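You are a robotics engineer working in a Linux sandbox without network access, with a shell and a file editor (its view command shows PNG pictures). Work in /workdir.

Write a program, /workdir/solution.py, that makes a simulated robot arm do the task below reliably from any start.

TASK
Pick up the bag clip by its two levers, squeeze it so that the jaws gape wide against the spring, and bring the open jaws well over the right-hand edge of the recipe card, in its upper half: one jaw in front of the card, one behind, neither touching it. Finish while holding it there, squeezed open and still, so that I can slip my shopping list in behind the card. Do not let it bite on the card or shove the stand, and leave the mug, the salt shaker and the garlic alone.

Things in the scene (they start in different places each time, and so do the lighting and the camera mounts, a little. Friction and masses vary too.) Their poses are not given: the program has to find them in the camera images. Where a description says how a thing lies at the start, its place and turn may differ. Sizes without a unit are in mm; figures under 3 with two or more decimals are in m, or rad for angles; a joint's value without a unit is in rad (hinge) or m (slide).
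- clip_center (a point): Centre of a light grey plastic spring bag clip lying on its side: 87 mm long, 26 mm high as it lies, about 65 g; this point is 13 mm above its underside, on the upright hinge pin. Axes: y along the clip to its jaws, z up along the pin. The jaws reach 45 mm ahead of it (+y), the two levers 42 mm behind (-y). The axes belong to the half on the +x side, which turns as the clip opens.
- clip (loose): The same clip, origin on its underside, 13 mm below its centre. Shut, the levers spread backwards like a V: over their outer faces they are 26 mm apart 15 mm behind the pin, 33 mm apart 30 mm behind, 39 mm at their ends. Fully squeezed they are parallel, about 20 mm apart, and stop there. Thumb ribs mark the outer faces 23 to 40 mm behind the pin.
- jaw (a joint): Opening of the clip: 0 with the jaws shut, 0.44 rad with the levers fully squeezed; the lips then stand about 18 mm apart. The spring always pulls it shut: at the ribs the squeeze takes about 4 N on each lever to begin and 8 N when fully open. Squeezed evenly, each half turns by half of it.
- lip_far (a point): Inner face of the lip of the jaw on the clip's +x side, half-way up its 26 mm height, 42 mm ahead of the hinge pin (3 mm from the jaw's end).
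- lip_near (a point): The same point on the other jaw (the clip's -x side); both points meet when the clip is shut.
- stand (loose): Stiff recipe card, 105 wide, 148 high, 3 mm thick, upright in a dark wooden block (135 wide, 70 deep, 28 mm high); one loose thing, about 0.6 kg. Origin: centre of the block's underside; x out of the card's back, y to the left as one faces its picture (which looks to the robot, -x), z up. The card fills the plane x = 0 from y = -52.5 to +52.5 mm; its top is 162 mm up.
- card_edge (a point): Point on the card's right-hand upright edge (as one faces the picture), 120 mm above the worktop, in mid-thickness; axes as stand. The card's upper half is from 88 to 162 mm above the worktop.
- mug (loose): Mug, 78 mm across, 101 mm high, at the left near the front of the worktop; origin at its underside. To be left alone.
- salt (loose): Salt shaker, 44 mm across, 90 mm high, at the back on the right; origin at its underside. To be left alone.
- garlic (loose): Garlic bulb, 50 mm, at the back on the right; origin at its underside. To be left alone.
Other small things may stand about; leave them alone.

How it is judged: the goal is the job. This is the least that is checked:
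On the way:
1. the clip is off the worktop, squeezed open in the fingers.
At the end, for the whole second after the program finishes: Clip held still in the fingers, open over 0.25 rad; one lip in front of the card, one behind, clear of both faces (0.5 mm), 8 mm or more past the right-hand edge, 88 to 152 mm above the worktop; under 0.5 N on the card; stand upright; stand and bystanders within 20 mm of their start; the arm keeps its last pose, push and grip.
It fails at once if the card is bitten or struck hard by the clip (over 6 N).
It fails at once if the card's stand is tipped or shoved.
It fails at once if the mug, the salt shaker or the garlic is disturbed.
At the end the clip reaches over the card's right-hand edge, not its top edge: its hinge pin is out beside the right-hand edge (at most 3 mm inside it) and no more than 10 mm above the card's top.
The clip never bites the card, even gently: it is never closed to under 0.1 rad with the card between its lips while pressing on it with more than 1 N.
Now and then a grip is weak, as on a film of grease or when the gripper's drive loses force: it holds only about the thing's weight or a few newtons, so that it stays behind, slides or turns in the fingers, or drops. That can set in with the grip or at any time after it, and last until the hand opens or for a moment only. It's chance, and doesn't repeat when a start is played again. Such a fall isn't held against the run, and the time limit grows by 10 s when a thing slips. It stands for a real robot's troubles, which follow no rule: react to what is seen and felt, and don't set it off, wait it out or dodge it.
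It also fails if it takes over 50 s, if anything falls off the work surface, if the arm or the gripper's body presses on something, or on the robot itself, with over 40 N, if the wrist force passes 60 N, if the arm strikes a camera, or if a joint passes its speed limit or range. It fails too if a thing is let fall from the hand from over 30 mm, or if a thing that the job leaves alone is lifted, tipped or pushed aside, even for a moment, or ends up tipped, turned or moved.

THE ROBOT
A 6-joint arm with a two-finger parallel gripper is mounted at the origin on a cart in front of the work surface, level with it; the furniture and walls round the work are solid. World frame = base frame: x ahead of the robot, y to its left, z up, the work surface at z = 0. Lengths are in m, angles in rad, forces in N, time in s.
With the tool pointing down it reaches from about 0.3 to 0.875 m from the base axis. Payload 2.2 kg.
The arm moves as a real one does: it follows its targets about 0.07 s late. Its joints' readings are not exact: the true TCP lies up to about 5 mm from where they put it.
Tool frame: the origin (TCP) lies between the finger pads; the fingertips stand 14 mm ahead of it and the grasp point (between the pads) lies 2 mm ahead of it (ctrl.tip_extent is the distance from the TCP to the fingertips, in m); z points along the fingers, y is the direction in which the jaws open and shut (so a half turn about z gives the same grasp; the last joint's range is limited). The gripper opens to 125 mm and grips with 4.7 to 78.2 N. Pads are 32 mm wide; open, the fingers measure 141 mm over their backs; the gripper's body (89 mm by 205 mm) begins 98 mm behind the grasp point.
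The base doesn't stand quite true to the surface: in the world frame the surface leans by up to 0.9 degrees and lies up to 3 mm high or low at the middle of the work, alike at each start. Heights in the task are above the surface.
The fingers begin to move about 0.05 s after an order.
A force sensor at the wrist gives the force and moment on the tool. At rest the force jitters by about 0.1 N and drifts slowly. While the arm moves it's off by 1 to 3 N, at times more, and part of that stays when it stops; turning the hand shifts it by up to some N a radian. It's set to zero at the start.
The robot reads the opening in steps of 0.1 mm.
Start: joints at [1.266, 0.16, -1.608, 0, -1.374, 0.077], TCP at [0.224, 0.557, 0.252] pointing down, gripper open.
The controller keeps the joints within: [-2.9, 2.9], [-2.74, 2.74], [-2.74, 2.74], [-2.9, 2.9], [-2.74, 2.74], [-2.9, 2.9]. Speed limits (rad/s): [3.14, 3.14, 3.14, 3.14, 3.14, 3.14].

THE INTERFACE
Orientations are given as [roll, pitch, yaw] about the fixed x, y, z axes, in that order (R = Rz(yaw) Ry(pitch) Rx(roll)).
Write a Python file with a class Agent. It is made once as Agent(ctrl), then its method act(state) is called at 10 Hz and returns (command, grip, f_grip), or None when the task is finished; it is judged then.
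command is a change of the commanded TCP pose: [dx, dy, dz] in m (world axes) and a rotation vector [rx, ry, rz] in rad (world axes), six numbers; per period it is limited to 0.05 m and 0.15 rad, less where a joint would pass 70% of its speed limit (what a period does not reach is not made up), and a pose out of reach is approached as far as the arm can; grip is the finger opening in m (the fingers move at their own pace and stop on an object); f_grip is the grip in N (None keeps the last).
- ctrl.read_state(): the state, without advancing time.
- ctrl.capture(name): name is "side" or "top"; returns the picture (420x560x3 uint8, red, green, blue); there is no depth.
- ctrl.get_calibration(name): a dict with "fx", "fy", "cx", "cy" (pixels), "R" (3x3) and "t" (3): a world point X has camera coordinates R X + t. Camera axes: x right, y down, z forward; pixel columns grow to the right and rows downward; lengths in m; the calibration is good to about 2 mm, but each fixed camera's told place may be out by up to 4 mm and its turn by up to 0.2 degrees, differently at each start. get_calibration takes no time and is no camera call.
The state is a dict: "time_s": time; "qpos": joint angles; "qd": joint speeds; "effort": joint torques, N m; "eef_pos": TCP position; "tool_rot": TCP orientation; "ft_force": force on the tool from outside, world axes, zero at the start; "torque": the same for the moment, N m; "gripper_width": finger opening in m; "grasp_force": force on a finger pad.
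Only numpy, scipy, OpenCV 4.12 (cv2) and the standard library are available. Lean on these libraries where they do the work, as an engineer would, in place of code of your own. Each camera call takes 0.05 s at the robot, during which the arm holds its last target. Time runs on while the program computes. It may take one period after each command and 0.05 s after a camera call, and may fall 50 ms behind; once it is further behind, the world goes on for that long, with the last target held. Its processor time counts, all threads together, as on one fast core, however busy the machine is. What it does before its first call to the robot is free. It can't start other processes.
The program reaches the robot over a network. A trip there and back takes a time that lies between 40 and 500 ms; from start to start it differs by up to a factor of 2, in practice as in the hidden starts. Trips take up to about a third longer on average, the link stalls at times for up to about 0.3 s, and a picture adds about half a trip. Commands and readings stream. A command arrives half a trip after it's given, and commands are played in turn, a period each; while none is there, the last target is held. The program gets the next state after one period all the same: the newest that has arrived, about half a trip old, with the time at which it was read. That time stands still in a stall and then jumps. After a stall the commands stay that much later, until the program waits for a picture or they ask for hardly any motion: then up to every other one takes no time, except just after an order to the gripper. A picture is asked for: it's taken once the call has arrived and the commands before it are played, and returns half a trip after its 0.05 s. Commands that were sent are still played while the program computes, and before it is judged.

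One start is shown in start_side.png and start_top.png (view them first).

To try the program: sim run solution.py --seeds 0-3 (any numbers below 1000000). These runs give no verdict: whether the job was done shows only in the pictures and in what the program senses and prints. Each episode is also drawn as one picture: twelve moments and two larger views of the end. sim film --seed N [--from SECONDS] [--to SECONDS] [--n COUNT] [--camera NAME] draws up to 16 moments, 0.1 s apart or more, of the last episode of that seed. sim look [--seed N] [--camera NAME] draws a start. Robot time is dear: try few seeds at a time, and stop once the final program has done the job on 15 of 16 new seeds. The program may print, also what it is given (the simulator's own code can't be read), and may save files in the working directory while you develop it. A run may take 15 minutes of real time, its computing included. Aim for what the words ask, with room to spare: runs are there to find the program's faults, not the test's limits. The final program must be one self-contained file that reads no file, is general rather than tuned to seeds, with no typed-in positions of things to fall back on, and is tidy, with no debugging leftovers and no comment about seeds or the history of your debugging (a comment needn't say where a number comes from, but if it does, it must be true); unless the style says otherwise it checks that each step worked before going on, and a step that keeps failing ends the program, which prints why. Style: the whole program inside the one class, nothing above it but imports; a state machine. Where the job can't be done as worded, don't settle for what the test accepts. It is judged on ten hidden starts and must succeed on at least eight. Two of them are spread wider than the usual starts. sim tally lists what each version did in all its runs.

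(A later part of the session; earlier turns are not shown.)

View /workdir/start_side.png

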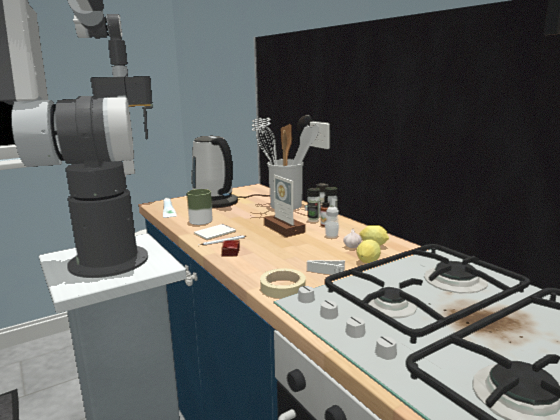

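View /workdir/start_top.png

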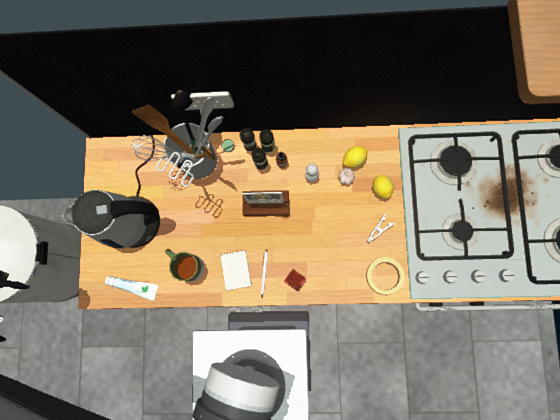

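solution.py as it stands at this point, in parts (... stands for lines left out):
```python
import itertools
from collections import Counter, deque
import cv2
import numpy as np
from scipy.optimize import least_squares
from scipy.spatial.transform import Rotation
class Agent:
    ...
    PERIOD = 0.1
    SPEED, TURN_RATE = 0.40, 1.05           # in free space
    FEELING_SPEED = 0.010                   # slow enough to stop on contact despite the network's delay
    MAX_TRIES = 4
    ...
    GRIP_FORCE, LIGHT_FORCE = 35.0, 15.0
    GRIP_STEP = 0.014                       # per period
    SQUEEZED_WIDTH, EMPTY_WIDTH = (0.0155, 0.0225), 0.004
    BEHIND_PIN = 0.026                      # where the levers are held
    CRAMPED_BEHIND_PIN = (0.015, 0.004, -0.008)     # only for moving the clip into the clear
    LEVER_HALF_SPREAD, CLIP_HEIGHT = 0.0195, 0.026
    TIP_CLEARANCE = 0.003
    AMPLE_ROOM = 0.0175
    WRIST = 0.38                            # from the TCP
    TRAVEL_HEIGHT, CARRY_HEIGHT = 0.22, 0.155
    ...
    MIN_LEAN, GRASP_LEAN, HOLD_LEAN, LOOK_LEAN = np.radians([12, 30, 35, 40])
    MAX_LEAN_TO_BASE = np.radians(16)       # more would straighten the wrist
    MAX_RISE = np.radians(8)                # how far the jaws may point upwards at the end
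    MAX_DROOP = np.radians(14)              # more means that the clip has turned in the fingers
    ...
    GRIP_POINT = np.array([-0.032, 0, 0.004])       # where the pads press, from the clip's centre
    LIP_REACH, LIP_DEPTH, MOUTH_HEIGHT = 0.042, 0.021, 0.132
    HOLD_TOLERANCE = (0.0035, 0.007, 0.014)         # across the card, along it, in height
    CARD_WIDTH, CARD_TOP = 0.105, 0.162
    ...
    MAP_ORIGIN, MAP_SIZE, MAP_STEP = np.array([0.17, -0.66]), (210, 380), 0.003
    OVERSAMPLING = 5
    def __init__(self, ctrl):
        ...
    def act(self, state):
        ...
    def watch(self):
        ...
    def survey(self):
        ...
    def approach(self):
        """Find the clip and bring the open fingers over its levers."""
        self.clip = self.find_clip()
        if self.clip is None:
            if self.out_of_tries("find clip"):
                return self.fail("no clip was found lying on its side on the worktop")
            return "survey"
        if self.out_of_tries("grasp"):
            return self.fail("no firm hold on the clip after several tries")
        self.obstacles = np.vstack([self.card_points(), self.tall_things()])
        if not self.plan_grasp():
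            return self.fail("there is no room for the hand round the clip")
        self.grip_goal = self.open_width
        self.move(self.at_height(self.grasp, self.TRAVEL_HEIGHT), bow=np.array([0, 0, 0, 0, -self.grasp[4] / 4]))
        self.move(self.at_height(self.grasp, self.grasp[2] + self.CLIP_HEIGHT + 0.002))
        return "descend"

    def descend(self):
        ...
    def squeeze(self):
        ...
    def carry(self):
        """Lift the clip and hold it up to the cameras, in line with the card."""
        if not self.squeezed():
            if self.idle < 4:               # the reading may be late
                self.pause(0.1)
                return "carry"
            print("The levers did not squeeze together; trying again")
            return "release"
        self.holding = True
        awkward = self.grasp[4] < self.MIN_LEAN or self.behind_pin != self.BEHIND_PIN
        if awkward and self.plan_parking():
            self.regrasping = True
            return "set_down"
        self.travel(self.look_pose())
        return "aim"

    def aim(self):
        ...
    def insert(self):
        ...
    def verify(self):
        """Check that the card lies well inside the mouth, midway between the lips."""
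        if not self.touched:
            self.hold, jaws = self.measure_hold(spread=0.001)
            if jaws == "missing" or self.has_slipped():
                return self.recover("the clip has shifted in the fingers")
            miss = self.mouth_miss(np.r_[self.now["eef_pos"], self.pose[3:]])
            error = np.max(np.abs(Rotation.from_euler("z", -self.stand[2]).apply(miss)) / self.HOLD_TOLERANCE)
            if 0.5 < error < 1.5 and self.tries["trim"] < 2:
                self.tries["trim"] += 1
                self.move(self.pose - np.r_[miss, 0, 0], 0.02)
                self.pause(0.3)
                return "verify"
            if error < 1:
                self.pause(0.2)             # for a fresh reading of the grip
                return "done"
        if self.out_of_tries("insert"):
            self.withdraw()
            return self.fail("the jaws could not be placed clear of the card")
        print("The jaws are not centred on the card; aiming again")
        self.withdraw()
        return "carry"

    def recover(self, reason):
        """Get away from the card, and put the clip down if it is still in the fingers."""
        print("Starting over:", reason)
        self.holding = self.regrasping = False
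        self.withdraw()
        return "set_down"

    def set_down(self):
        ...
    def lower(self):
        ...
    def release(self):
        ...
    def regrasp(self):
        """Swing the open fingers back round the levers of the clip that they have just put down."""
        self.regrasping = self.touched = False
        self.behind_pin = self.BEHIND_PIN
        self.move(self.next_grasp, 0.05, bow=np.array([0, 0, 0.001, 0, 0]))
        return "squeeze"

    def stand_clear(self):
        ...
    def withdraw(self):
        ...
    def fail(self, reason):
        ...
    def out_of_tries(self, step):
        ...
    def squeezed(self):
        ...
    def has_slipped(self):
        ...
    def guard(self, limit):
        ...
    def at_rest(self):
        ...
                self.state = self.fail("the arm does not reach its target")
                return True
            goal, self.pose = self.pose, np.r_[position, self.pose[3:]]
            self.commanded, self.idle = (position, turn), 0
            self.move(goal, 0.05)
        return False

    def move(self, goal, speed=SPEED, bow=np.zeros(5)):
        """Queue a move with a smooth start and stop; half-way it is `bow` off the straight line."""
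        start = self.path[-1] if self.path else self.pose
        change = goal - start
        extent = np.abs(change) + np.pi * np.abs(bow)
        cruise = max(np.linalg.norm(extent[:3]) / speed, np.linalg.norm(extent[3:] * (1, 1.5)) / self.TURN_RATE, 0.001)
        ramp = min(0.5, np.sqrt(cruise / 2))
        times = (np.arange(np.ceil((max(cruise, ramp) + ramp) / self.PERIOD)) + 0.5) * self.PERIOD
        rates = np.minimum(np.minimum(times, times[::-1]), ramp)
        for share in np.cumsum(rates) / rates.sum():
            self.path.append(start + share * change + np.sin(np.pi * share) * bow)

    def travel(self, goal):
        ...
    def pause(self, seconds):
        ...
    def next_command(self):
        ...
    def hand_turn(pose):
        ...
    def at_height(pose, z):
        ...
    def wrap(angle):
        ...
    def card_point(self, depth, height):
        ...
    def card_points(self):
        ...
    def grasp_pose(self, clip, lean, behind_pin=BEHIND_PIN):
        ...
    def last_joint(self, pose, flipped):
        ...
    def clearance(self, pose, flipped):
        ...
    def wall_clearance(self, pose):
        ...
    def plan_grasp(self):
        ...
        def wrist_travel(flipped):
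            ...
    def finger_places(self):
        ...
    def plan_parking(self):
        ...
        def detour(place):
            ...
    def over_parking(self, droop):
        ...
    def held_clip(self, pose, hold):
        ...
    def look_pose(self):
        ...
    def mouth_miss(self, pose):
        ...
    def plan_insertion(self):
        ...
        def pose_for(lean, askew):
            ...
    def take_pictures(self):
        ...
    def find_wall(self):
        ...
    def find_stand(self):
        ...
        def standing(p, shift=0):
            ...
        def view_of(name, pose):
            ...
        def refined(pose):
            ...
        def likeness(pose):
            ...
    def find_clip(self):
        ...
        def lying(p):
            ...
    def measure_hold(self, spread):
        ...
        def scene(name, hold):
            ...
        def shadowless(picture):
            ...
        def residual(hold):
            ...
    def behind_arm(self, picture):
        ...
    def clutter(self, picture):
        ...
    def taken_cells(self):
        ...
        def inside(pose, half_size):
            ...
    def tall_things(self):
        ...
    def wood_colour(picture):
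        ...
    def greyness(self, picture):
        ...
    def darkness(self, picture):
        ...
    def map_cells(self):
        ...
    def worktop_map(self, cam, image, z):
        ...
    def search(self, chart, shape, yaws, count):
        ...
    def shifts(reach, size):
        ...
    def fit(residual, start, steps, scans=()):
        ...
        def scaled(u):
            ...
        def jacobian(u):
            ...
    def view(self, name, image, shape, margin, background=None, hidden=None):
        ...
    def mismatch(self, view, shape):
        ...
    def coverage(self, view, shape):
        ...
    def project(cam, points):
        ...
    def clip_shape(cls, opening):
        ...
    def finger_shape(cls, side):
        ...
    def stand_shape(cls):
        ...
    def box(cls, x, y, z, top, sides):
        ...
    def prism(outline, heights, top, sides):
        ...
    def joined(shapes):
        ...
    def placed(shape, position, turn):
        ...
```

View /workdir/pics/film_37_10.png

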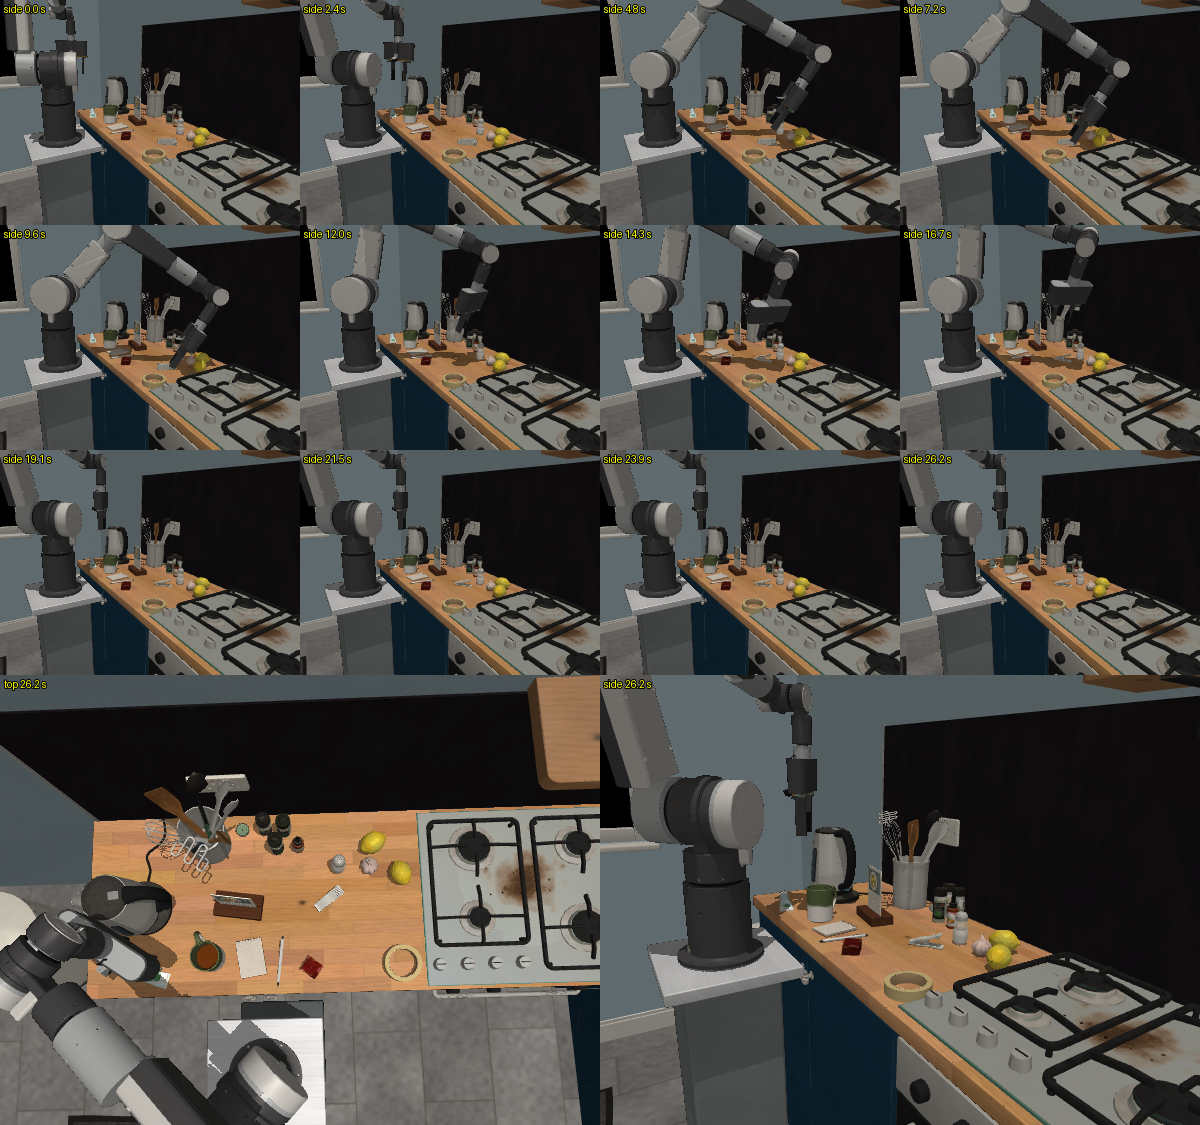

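```bash
cd /workdir; python3 - <<'E'
s=open('solution.py').read()
def rep(a,b):
    global s
    assert s.count(a)==1,a
    s=s.replace(a,b)
rep("bow=np.zeros(5)):","bow=(0, 0, 0, 0, 0)):")
rep("np.sin(np.pi * share) * bow)","np.sin(np.pi * share) * np.array(bow))")
rep("bow=np.array([0, 0, 0, 0, -self.grasp[4] / 4]))","bow=(0, 0, 0, 0, -self.grasp[4] / 4))")
rep("bow=np.array([0, 0, 0.001, 0, 0]))","bow=(0, 0, 0.001, 0, 0))")
rep('''            return "set_down"
        self.travel(''','''            return "set_down"
        if self.behind_pin < 0.01:
            return self.fail("there is no free place in which to take the clip by its levers")
        self.travel(''')
rep('''            error = np.max(np.abs(Rotation.from_euler("z", -self.stand[2]).apply(miss)) / self.HOLD_TOLERANCE)
''','''            across, along, up = Rotation.from_euler("z", -self.stand[2]).apply(miss)
            error = np.max(np.abs([across, along, up]) / self.HOLD_TOLERANCE)
''')
rep('''                self.pause(0.2)  ''','''                print(f"Holding the jaws {1000 * (self.LIP_DEPTH + along):.0f} mm over the card's edge, "
                      f"{1000 * (self.MOUTH_HEIGHT + up):.0f} mm up and {1000 * abs(across):.1f} mm off centre "
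                      f"({jaws} from above)")
                self.pause(0.2)  ''')
open('solution.py','w').write(s)
E
sed -n '350,$p' solution.py | head -290; sim run solution.py --seeds 100-107
```

```text
    def pause(self, seconds):
        self.path.extend([self.path[-1] if self.path else self.pose] * round(seconds / self.PERIOD))

    def next_command(self):
        self.grip += np.clip(self.grip_goal - self.grip, -self.GRIP_STEP, self.GRIP_STEP)
        pose = self.path.popleft() if self.path else self.pose
        self.idle = 0 if self.path else self.idle + 1
        turn = self.hand_turn(pose) * Rotation.from_euler("xz", [np.pi, np.pi * self.flipped])
        command = np.r_[pose[:3] - self.commanded[0], (turn * self.commanded[1].inv()).as_rotvec()]
        self.pose, self.commanded = pose, (pose[:3], turn)
        return command

    @staticmethod
    def hand_turn(pose):
        """Hand axes: x towards the clip's jaws, y from pad to pad, z up the fingers."""
        return Rotation.from_euler("yz", [-pose[4], pose[3]])

    @staticmethod
    def at_height(pose, z):
        return np.r_[pose[:2], z, pose[3:]]

    @staticmethod
    def wrap(angle):
        return (angle + np.pi) % (2 * np.pi) - np.pi

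    # ---------------------------------------------------------------- planning

    def card_point(self, depth, height):
        """The point of the card's plane that lies `depth` inside its right-hand edge."""
        x, y, yaw = self.stand
        along = depth - self.CARD_WIDTH / 2
        return np.array([x - along * np.sin(yaw), y + along * np.cos(yaw), height])

    def card_points(self):
        return np.array([self.card_point(depth, height) for depth in np.linspace(0, self.CARD_WIDTH, 12)
                         for height in np.linspace(0.07, self.CARD_TOP, 10)])

    def grasp_pose(self, clip, lean, behind_pin=BEHIND_PIN):
        """The hand pose that takes a clip lying at (x, y, heading)."""
        x, y, heading = clip
        lowest_corner = self.ctrl.tip_extent * np.cos(lean) + 0.016 * abs(np.sin(lean))
        return np.array([x - behind_pin * np.cos(heading), y - behind_pin * np.sin(heading),
                         self.TIP_CLEARANCE + lowest_corner, heading, lean])

    def last_joint(self, pose, flipped):
        """Roughly the last joint's angle."""
        return self.wrap(np.arctan2(pose[1], pose[0]) - pose[3] - np.pi * flipped)

    def clearance(self, pose, flipped):
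        """Room round the gripper's body, up to AMPLE_ROOM; none if the pose strains the arm."""
        to_base = pose[4] * np.cos(pose[3] - np.arctan2(pose[1], pose[0]))
        wrist_radius = np.linalg.norm(pose[:2]) - self.WRIST * np.sin(to_base)
        if (to_base > self.MAX_LEAN_TO_BASE * (1 if pose[4] > 0 else 1.6) or wrist_radius < 0.24
                or abs(self.last_joint(pose, flipped)) > 2.1):
            return 0.0
        local = self.hand_turn(pose).inv().apply(self.obstacles - pose[:3])
        centre = (0.0135 if flipped else -0.0135, 0)        # a bracket sticks out on one side
        outside = np.c_[np.abs(local[:, :2] - centre) - (0.046, 0.1025), 0.096 - local[:, 2]]
        return min(np.linalg.norm(np.maximum(outside, 0), axis=1).min(), self.wall_clearance(pose), self.AMPLE_ROOM)

    def wall_clearance(self, pose):
        """Distance to the back wall of spheres round the gripper body's corners and round the wrist."""
        centres = [(0, y, z) for y in (-0.072, 0.072) for z in (0.11, 0.21)] + [(0, 0, self.WRIST)]
        radii = [0.036] * 4 + [0.085]
        return self.wall_x - pose[0] - np.max(self.hand_turn(pose).apply(centres)[:, 0] + radii)

    def plan_grasp(self):
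        """Choose the grasp that leans back furthest while the gripper's body stays clear."""
        left, right = self.finger_places()
        heading = self.clip[2]
        clip = self.clip + (left - right) / 2 * np.array([-np.sin(heading), np.cos(heading), 0])
        at_card = np.r_[self.card_point(-0.2, 0), self.stand[2] + np.pi / 2]

        def wrist_travel(flipped):
            first, final = self.last_joint(self.grasp_pose(clip, 0), flipped), self.last_joint(at_card, flipped)
            return abs(first - self.now["qpos"][5]) + abs(final - first)

        options = [(self.grasp_pose(clip, lean, behind_pin), flipped, behind_pin)
                   for behind_pin in (self.BEHIND_PIN, *self.CRAMPED_BEHIND_PIN)
                   for lean in self.GRASP_LEAN - np.radians(range(0, 71, 5))
                   for flipped in sorted((False, True), key=wrist_travel)]
        pose, flipped, behind_pin = max(options, key=lambda option: self.clearance(*option[:2]))
        if self.clearance(pose, flipped) < 0.006:
            return False

        # Unwrap the headings so that turning between them keeps the last joint in its range.
        pose[3] = np.arctan2(pose[1], pose[0]) - self.last_joint(pose, flipped) - np.pi * flipped
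        self.card_heading = self.wrap(at_card[3] + np.pi * flipped) - np.pi * flipped
        self.pose = self.pose + (0, 0, 0, np.pi * (self.flipped - flipped), 0)
        self.grasp = pose + np.r_[self.camera_bias, 0, 0, 0]
        self.flipped, self.behind_pin, self.open_width = flipped, behind_pin, left + right
        return True

    def finger_places(self):
        """How far left and right of the clip's axis the pads come down: midway in a narrow gap."""
        x, y, heading = self.clip
        things = self.map_cells()[self.taken_cells()] - (x, y)
        along, across = (things @ Rotation.from_euler("z", heading).as_matrix()[:2, :2]).T
        beside = across[np.abs(along + self.BEHIND_PIN) < 0.035]
        gaps = np.array([np.min(side[side > 0], initial=1.0) for side in (beside, -beside)])
        places = np.clip((self.LEVER_HALF_SPREAD + gaps - 0.012) / 2, 0.027, 0.036)
        return places + 0.004 * self.tries["finger blocked"]

    def plan_parking(self):
        """Hand poses that put the clip down in a free place nearby and take it again well, or None."""
        room = cv2.distanceTransform(np.uint8(~self.taken_cells()), cv2.DIST_L2, 5) * self.MAP_STEP
        spots = self.map_cells()[::6, ::6].reshape(-1, 2)
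        outline = [(x, side * y, 0) for side in (-1, 1)
                   for x, y in ((0.045, 0.012), (0.015, 0.02), (-0.012, 0.042), (-0.042, 0.042), (-0.045, 0.014))]
        places = []
        for heading in self.card_heading + np.arange(-3, 3.1, 0.5):
            points = spots[:, None] + Rotation.from_euler("z", heading).apply(outline)[:, :2]
            gaps = cv2.remap(room, np.float32((points - self.MAP_ORIGIN) / self.MAP_STEP), None, cv2.INTER_LINEAR)
            unwrapped = np.abs(np.arctan2(spots[:, 1], spots[:, 0]) - heading - np.pi * self.flipped) < np.pi
            places += [np.r_[spot, heading] for spot in spots[unwrapped & (gaps.min(axis=1) > 0.022)]]

        def detour(place):
            turning = abs(place[2] - self.pose[3]) + 1.2 * abs(place[2] - self.card_heading)
            return np.linalg.norm(place[:2] - self.pose[:2]) + 0.1 * turning

        for place in sorted(places, key=detour):
            poses = (self.grasp_pose(place, self.grasp[4], self.behind_pin), self.grasp_pose(place, self.GRASP_LEAN))
            if all(self.clearance(pose, self.flipped) >= self.AMPLE_ROOM for pose in poses):
                return poses
        return None

    def over_parking(self, droop):
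        """The hand pose that holds the tips of drooping jaws just over their parking place."""
        reach = self.behind_pin + self.LIP_REACH
        ahead, up = reach * (1 - np.cos(droop)), reach * np.sin(max(droop, 0)) + 0.008
        return self.parking + (ahead * np.cos(self.parking[3]), ahead * np.sin(self.parking[3]), up, 0, 0)

    def held_clip(self, pose, hold):
        """Centre and orientation of the held clip as the cameras would see it.

        `hold` says how it differs from the plan: the hand's offset (x, y, z), the
        clip's slide over the pads (forwards, up), its droop and its sideways skew.
        """
        centre = np.array([0, 0, self.CLIP_HEIGHT / 2])
        planned = self.grasp_pose((0, 0, 0), self.grasp[4], self.behind_pin)
        in_hand = self.hand_turn(planned).inv().apply(centre + self.GRIP_POINT - planned[:3] + (hold[3], 0, hold[4]))
        turn = self.hand_turn(pose + (0, 0, 0, hold[6], -self.grasp[4] - hold[5]))
        return pose[:3] + hold[:3] + self.hand_turn(pose).apply(in_hand) - turn.apply(self.GRIP_POINT), turn

    def look_pose(self):
        """Where to show the clip to the cameras: just off the card's edge, and clear of the wall."""
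        pose = np.r_[self.card_point(-0.110, self.CARRY_HEIGHT), self.card_heading, self.LOOK_LEAN]
        if self.wall_clearance(pose) < 0.03:
            pose[3] -= max(self.stand[2], 0)
            pose[0] -= max(0.03 - self.wall_clearance(pose), 0)
        return pose

    def mouth_miss(self, pose):
        """How far the middle of the jaws' overlap with the card is from its goal."""
        centre, turn = self.held_clip(pose, self.hold)
        mouth = centre + turn.apply((self.LIP_REACH - self.LIP_DEPTH / 2, 0, 0))
        return mouth - self.card_point(self.LIP_DEPTH / 2, self.MOUTH_HEIGHT)

    def plan_insertion(self):
        """Hand poses with the mouth just short of the card's edge, and over it.

        If the wall is in the way the hand leans less, and then comes in slightly askew.
        """
        def pose_for(lean, askew):
            pose = np.array([0, 0, 0, self.card_heading - self.hold[6] - askew, lean])
            return np.r_[-self.mouth_miss(pose), pose[3:]]

        run_up = np.r_[self.card_point(-0.037, 0) - self.card_point(0, 0), 0, 0]
        full = min(self.HOLD_LEAN, self.grasp[4] + self.MAX_RISE)
        options = [pose_for(lean, 0) for lean in np.linspace(full, 0.3, 5)]
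        options += [pose_for(lean, 0.12) for lean in (0.3, 0.2, 0.1, 0)]
        final = max(options, key=lambda pose: min(self.wall_clearance(pose + run_up) - self.hold[0], 0.012))
        return final + run_up, final

    # -------------------------------------------------------------- perception

    def take_pictures(self):
        return {name: self.ctrl.capture(name).astype(np.float32) for name in self.cams}

    def find_wall(self):
        """The x at which the worktop ends."""
        bare = self.worktop_map(self.cams["top"], np.float32(~self.clutter(self.background["top"])), 0).mean(axis=0)
        return self.MAP_ORIGIN[0] + (np.argmax(bare[:-2] - bare[2:]) + 1) * self.MAP_STEP

    def find_stand(self):
        """Place the stand by the top camera, and shift the side camera to agree on it."""
        shape = self.stand_shape()
        chart = self.worktop_map(self.cams["top"], self.darkness(self.background["top"]), 0.028)

        def standing(p, shift=0):
            return self.placed(shape, np.r_[p[:2], 0] + shift, Rotation.from_euler("z", p[2]))

        def view_of(name, pose):
            return self.view(name, features[name], standing(pose), 7)

        def refined(pose):
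            view = view_of("top", pose)
            return self.fit(lambda p: self.mismatch(view, standing(p)), pose, (0.001, 0.001, 0.02),
                            [self.shifts(0.015, 3)])

        def likeness(pose):
            """Correlation of the card with what is grey, and of the block with what is dark."""
            view = view_of("top", pose)
            cover, seen = self.coverage(view, standing(pose))[view["near"]], view["seen"]
            card, block = cover[:, 3:] @ (2, 1, 0.7), cover[:, :3].sum(1)
            return min(np.corrcoef(card, seen[:, 3])[0, 1], -np.corrcoef(block, seen[:, 1])[0, 1])

        features = {name: np.dstack([0.5 * picture, 1.5 * self.greyness(picture)])
                    for name, picture in self.background.items()}
        matches = self.search(chart, shape, np.arange(-1.2, 1.21, 0.1), 4)
        pose = refined(max((refined(match) for _, match in matches), key=likeness))
        if likeness(pose) < 0.5:
            return False
        view = view_of("side", pose)
        image_axes = np.asarray(self.cams["side"]["R"])[:2]
        shift = self.fit(lambda s: self.mismatch(view, standing(pose, s @ image_axes)), np.zeros(2), (0.001, 0.001),
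                         [self.shifts(0.015, 2)])
        if np.linalg.norm(shift) > 0.025:
            return False
        self.cams["side"]["t"] = self.cams["side"]["t"] + np.r_[shift, 0]
        self.camera_bias = shift[0] / 2 * image_axes[0, :2]     # for the arm, believe both cameras equally
        self.stand = pose
        return True

    def find_clip(self):
        """(x, y, heading) of the clip on the worktop, or None."""
        grey = self.greyness(self.background["top"])
        chart = self.worktop_map(self.cams["top"], grey / 255, 0.024)
        (score, pose), = self.search(chart, self.shut_clip, np.arange(0, 2 * np.pi, 0.1), 1)
        if score < 0.66:
            return None

        def lying(p):
            return self.placed(self.shut_clip, np.r_[p[:2], self.CLIP_HEIGHT / 2], Rotation.from_euler("z", p[2]))

        view = self.view("top", grey, lying(pose), 4)
        return self.fit(lambda p: self.mismatch(view, lying(p)), pose, (0.001, 0.001, 0.02))

    def measure_hold(self, spread):
        """Fit fingers and clip to new pictures, expecting them within about `spread` of the last estimate.

        Returns the hold and whether the jaws were "seen", "hidden" by the arm or "missing".
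        """
        pictures = self.take_pictures()
        pose = np.r_[self.ctrl.read_state()["eef_pos"], self.pose[3:]]
        hand = self.hand_turn(pose)

        def scene(name, hold):
            cam = self.cams[name]
            from_left = hand.inv().apply(-np.asarray(cam["R"]).T @ cam["t"] - pose[:3])[1] > 0
            far, near = (self.placed(finger, pose[:3] + hold[:3], hand)
                         for finger in self.fingers[::1 if from_left else -1])
            return self.joined([far, self.placed(self.open_clip, *self.held_clip(pose, hold)), near])

        def shadowless(picture):
            return np.dstack([self.greyness(picture), 120 * picture[..., 2] / (picture[..., 0] + 5)])

        droops = np.outer(np.arange(0, 1.6, 0.15), np.eye(7)[5])
        hidden = self.behind_arm(pictures["top"])
        shade = np.clip(pictures["side"].sum(2) / (self.background["side"].sum(2) + 1), 0.7, 1)
        views = {
            "top": self.view("top", shadowless(pictures["top"]), scene("top", self.hold), 7,
                             shadowless(self.background["top"]), hidden),
            "side": self.view("side", 0.6 * pictures["side"],
                              self.joined([scene("side", self.hold + droop) for droop in droops]), 6,
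                              0.6 * self.background["side"] * shade[..., None])}
        expected = np.array([spread, spread, min(spread, 0.004), spread, min(spread, 0.004), 0.03, 0.025])

        def residual(hold):
            pixels = [self.mismatch(view, scene(name, hold)) for name, view in views.items()]
            surprise = 2 * (hold - self.hold) / expected
            surprise[3:6] = 5 * np.tanh(surprise[3:6] / 5)      # a slip, if there is one, can be of any size
            return np.concatenate(pixels + [surprise])

        hold = self.fit(residual, self.hold, [0.001] * 5 + [0.02] * 2, [self.shifts(2.2 * spread, 7), droops])

        centre, turn = self.held_clip(pose, hold)
        jaw_tops = [(x, side * (0.008 + 0.08 * x), 0.013) for x in np.linspace(0.01, 0.04, 8) for side in (-1, 1)]
        pixels = self.project(self.cams["top"], centre + turn.apply(jaw_tops)).astype(np.float32)[None]
        covered, grey = (cv2.remap(np.float32(image), pixels, None, cv2.INTER_LINEAR)
                         for image in (hidden, self.greyness(pictures["top"])))
        return hold, "hidden" if covered.mean() > 0.25 else "seen" if np.mean(grey > 45) > 0.7 else "missing"

    def behind_arm(self, picture):
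        """Pixels of a top picture that lie under the broad, colourless parts of the robot."""
        changed = np.abs(picture - self.background["top"]).max(axis=2) > 12
        colourless = np.uint8(changed & (picture[..., 2] > 0.75 * picture[..., 0]))
        broad = cv2.morphologyEx(colourless, cv2.MORPH_OPEN, cv2.getStructuringElement(cv2.MORPH_ELLIPSE, (21, 21)))
        return cv2.dilate(broad, np.ones((3, 3))) > 0

seed 100: ran (19.72 s, 1.51 s of it while the program computed)
  peaks (forces smoothed over 0.04 s; joint_speed as a share of its limit): {'wrist_N': 2.77, 'joint_speed': 0.37}
  printed:
    Holding the jaws 20 mm over the card's edge, 133 mm up and 1.5 mm off centre (seen from above)
seed 101: ran (27.67 s, 1.18 s of it while the program computed)
  peaks (forces smoothed over 0.04 s; joint_speed as a share of its limit): {'wrist_N': 7.4, 'joint_speed': 0.26}
  printed:
    Holding the jaws 19 mm over the card's edge, 132 mm up and 0.3 mm off centre (seen from above)
seed 102: ran (20.65 s, 1.86 s of it while the program computed)
  peaks (forces smoothed over 0.04 s; joint_speed as a share of its limit): {'wrist_N': 7.63, 'joint_speed': 0.27}
  printed:
    Holding the jaws 18 mm over the card's edge, 131 mm up and 0.6 mm off centre (seen from above)
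seed 103: ran (21.67 s, 1.55 s of it while the program computed)
  peaks (forces smoothed over 0.04 s; joint_speed as a share of its limit): {'wrist_N': 2.27, 'joint_speed': 0.41}
  printed:
    Holding the jaws 19 mm over the card's edge, 131 mm up and 1.0 mm off centre (hidden from above)
seed 104: ran (27.4 s, 1.35 s of it while the program computed)
  peaks (forces smoothed over 0.04 s; joint_speed as a share of its limit): {'wrist_N': 2.42, 'joint_speed': 0.34}
  printed:
    Holding the jaws 19 mm over the card's edge, 133 mm up and 1.0 mm off centre (seen from above)
seed 105: ran (18.09 s, 1.52 s of it while the program computed)
  peaks (forces smoothed over 0.04 s; joint_speed as a share of its limit): {'wrist_N': 4.56, 'joint_speed': 0.37}
  printed:
    Holding the jaws 20 mm over the card's edge, 132 mm up and 0.9 mm off centre (seen from above)
seed 106: ran (27.58 s, 1.23 s of it while the program computed)
  peaks (forces smoothed over 0.04 s; joint_speed as a share of its limit): {'wrist_N': 9.36, 'joint_speed': 0.34}
  printed:
    Holding the jaws 19 mm over the card's edge, 133 mm up and 0.5 mm off centre (seen from above)
seed 107: ran (18.4 s, 1.5 s of it while the program computed)
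  peaks (forces smoothed over 0.04 s; joint_speed as a share of its limit): {'wrist_N': 8.73, 'joint_speed': 0.35}
  printed:
    Holding the jaws 19 mm over the card's edge, 133 mm up and 1.0 mm off centre (hidden from above)
seed 100 drawn, picture: /workdir/pics/film_45_100.png
seed 101 drawn, picture: /workdir/pics/film_45_101.png
seed 102 drawn, picture: /workdir/pics/film_45_102.png
seed 103 drawn, picture: /workdir/pics/film_45_103.png
seed 104 drawn, picture: /workdir/pics/film_45_104.png
seed 105 drawn, picture: /workdir/pics/film_45_105.png
seed 106 drawn, picture: /workdir/pics/film_45_106.png
seed 107 drawn, picture: /workdir/pics/film_45_107.png
8 run
```

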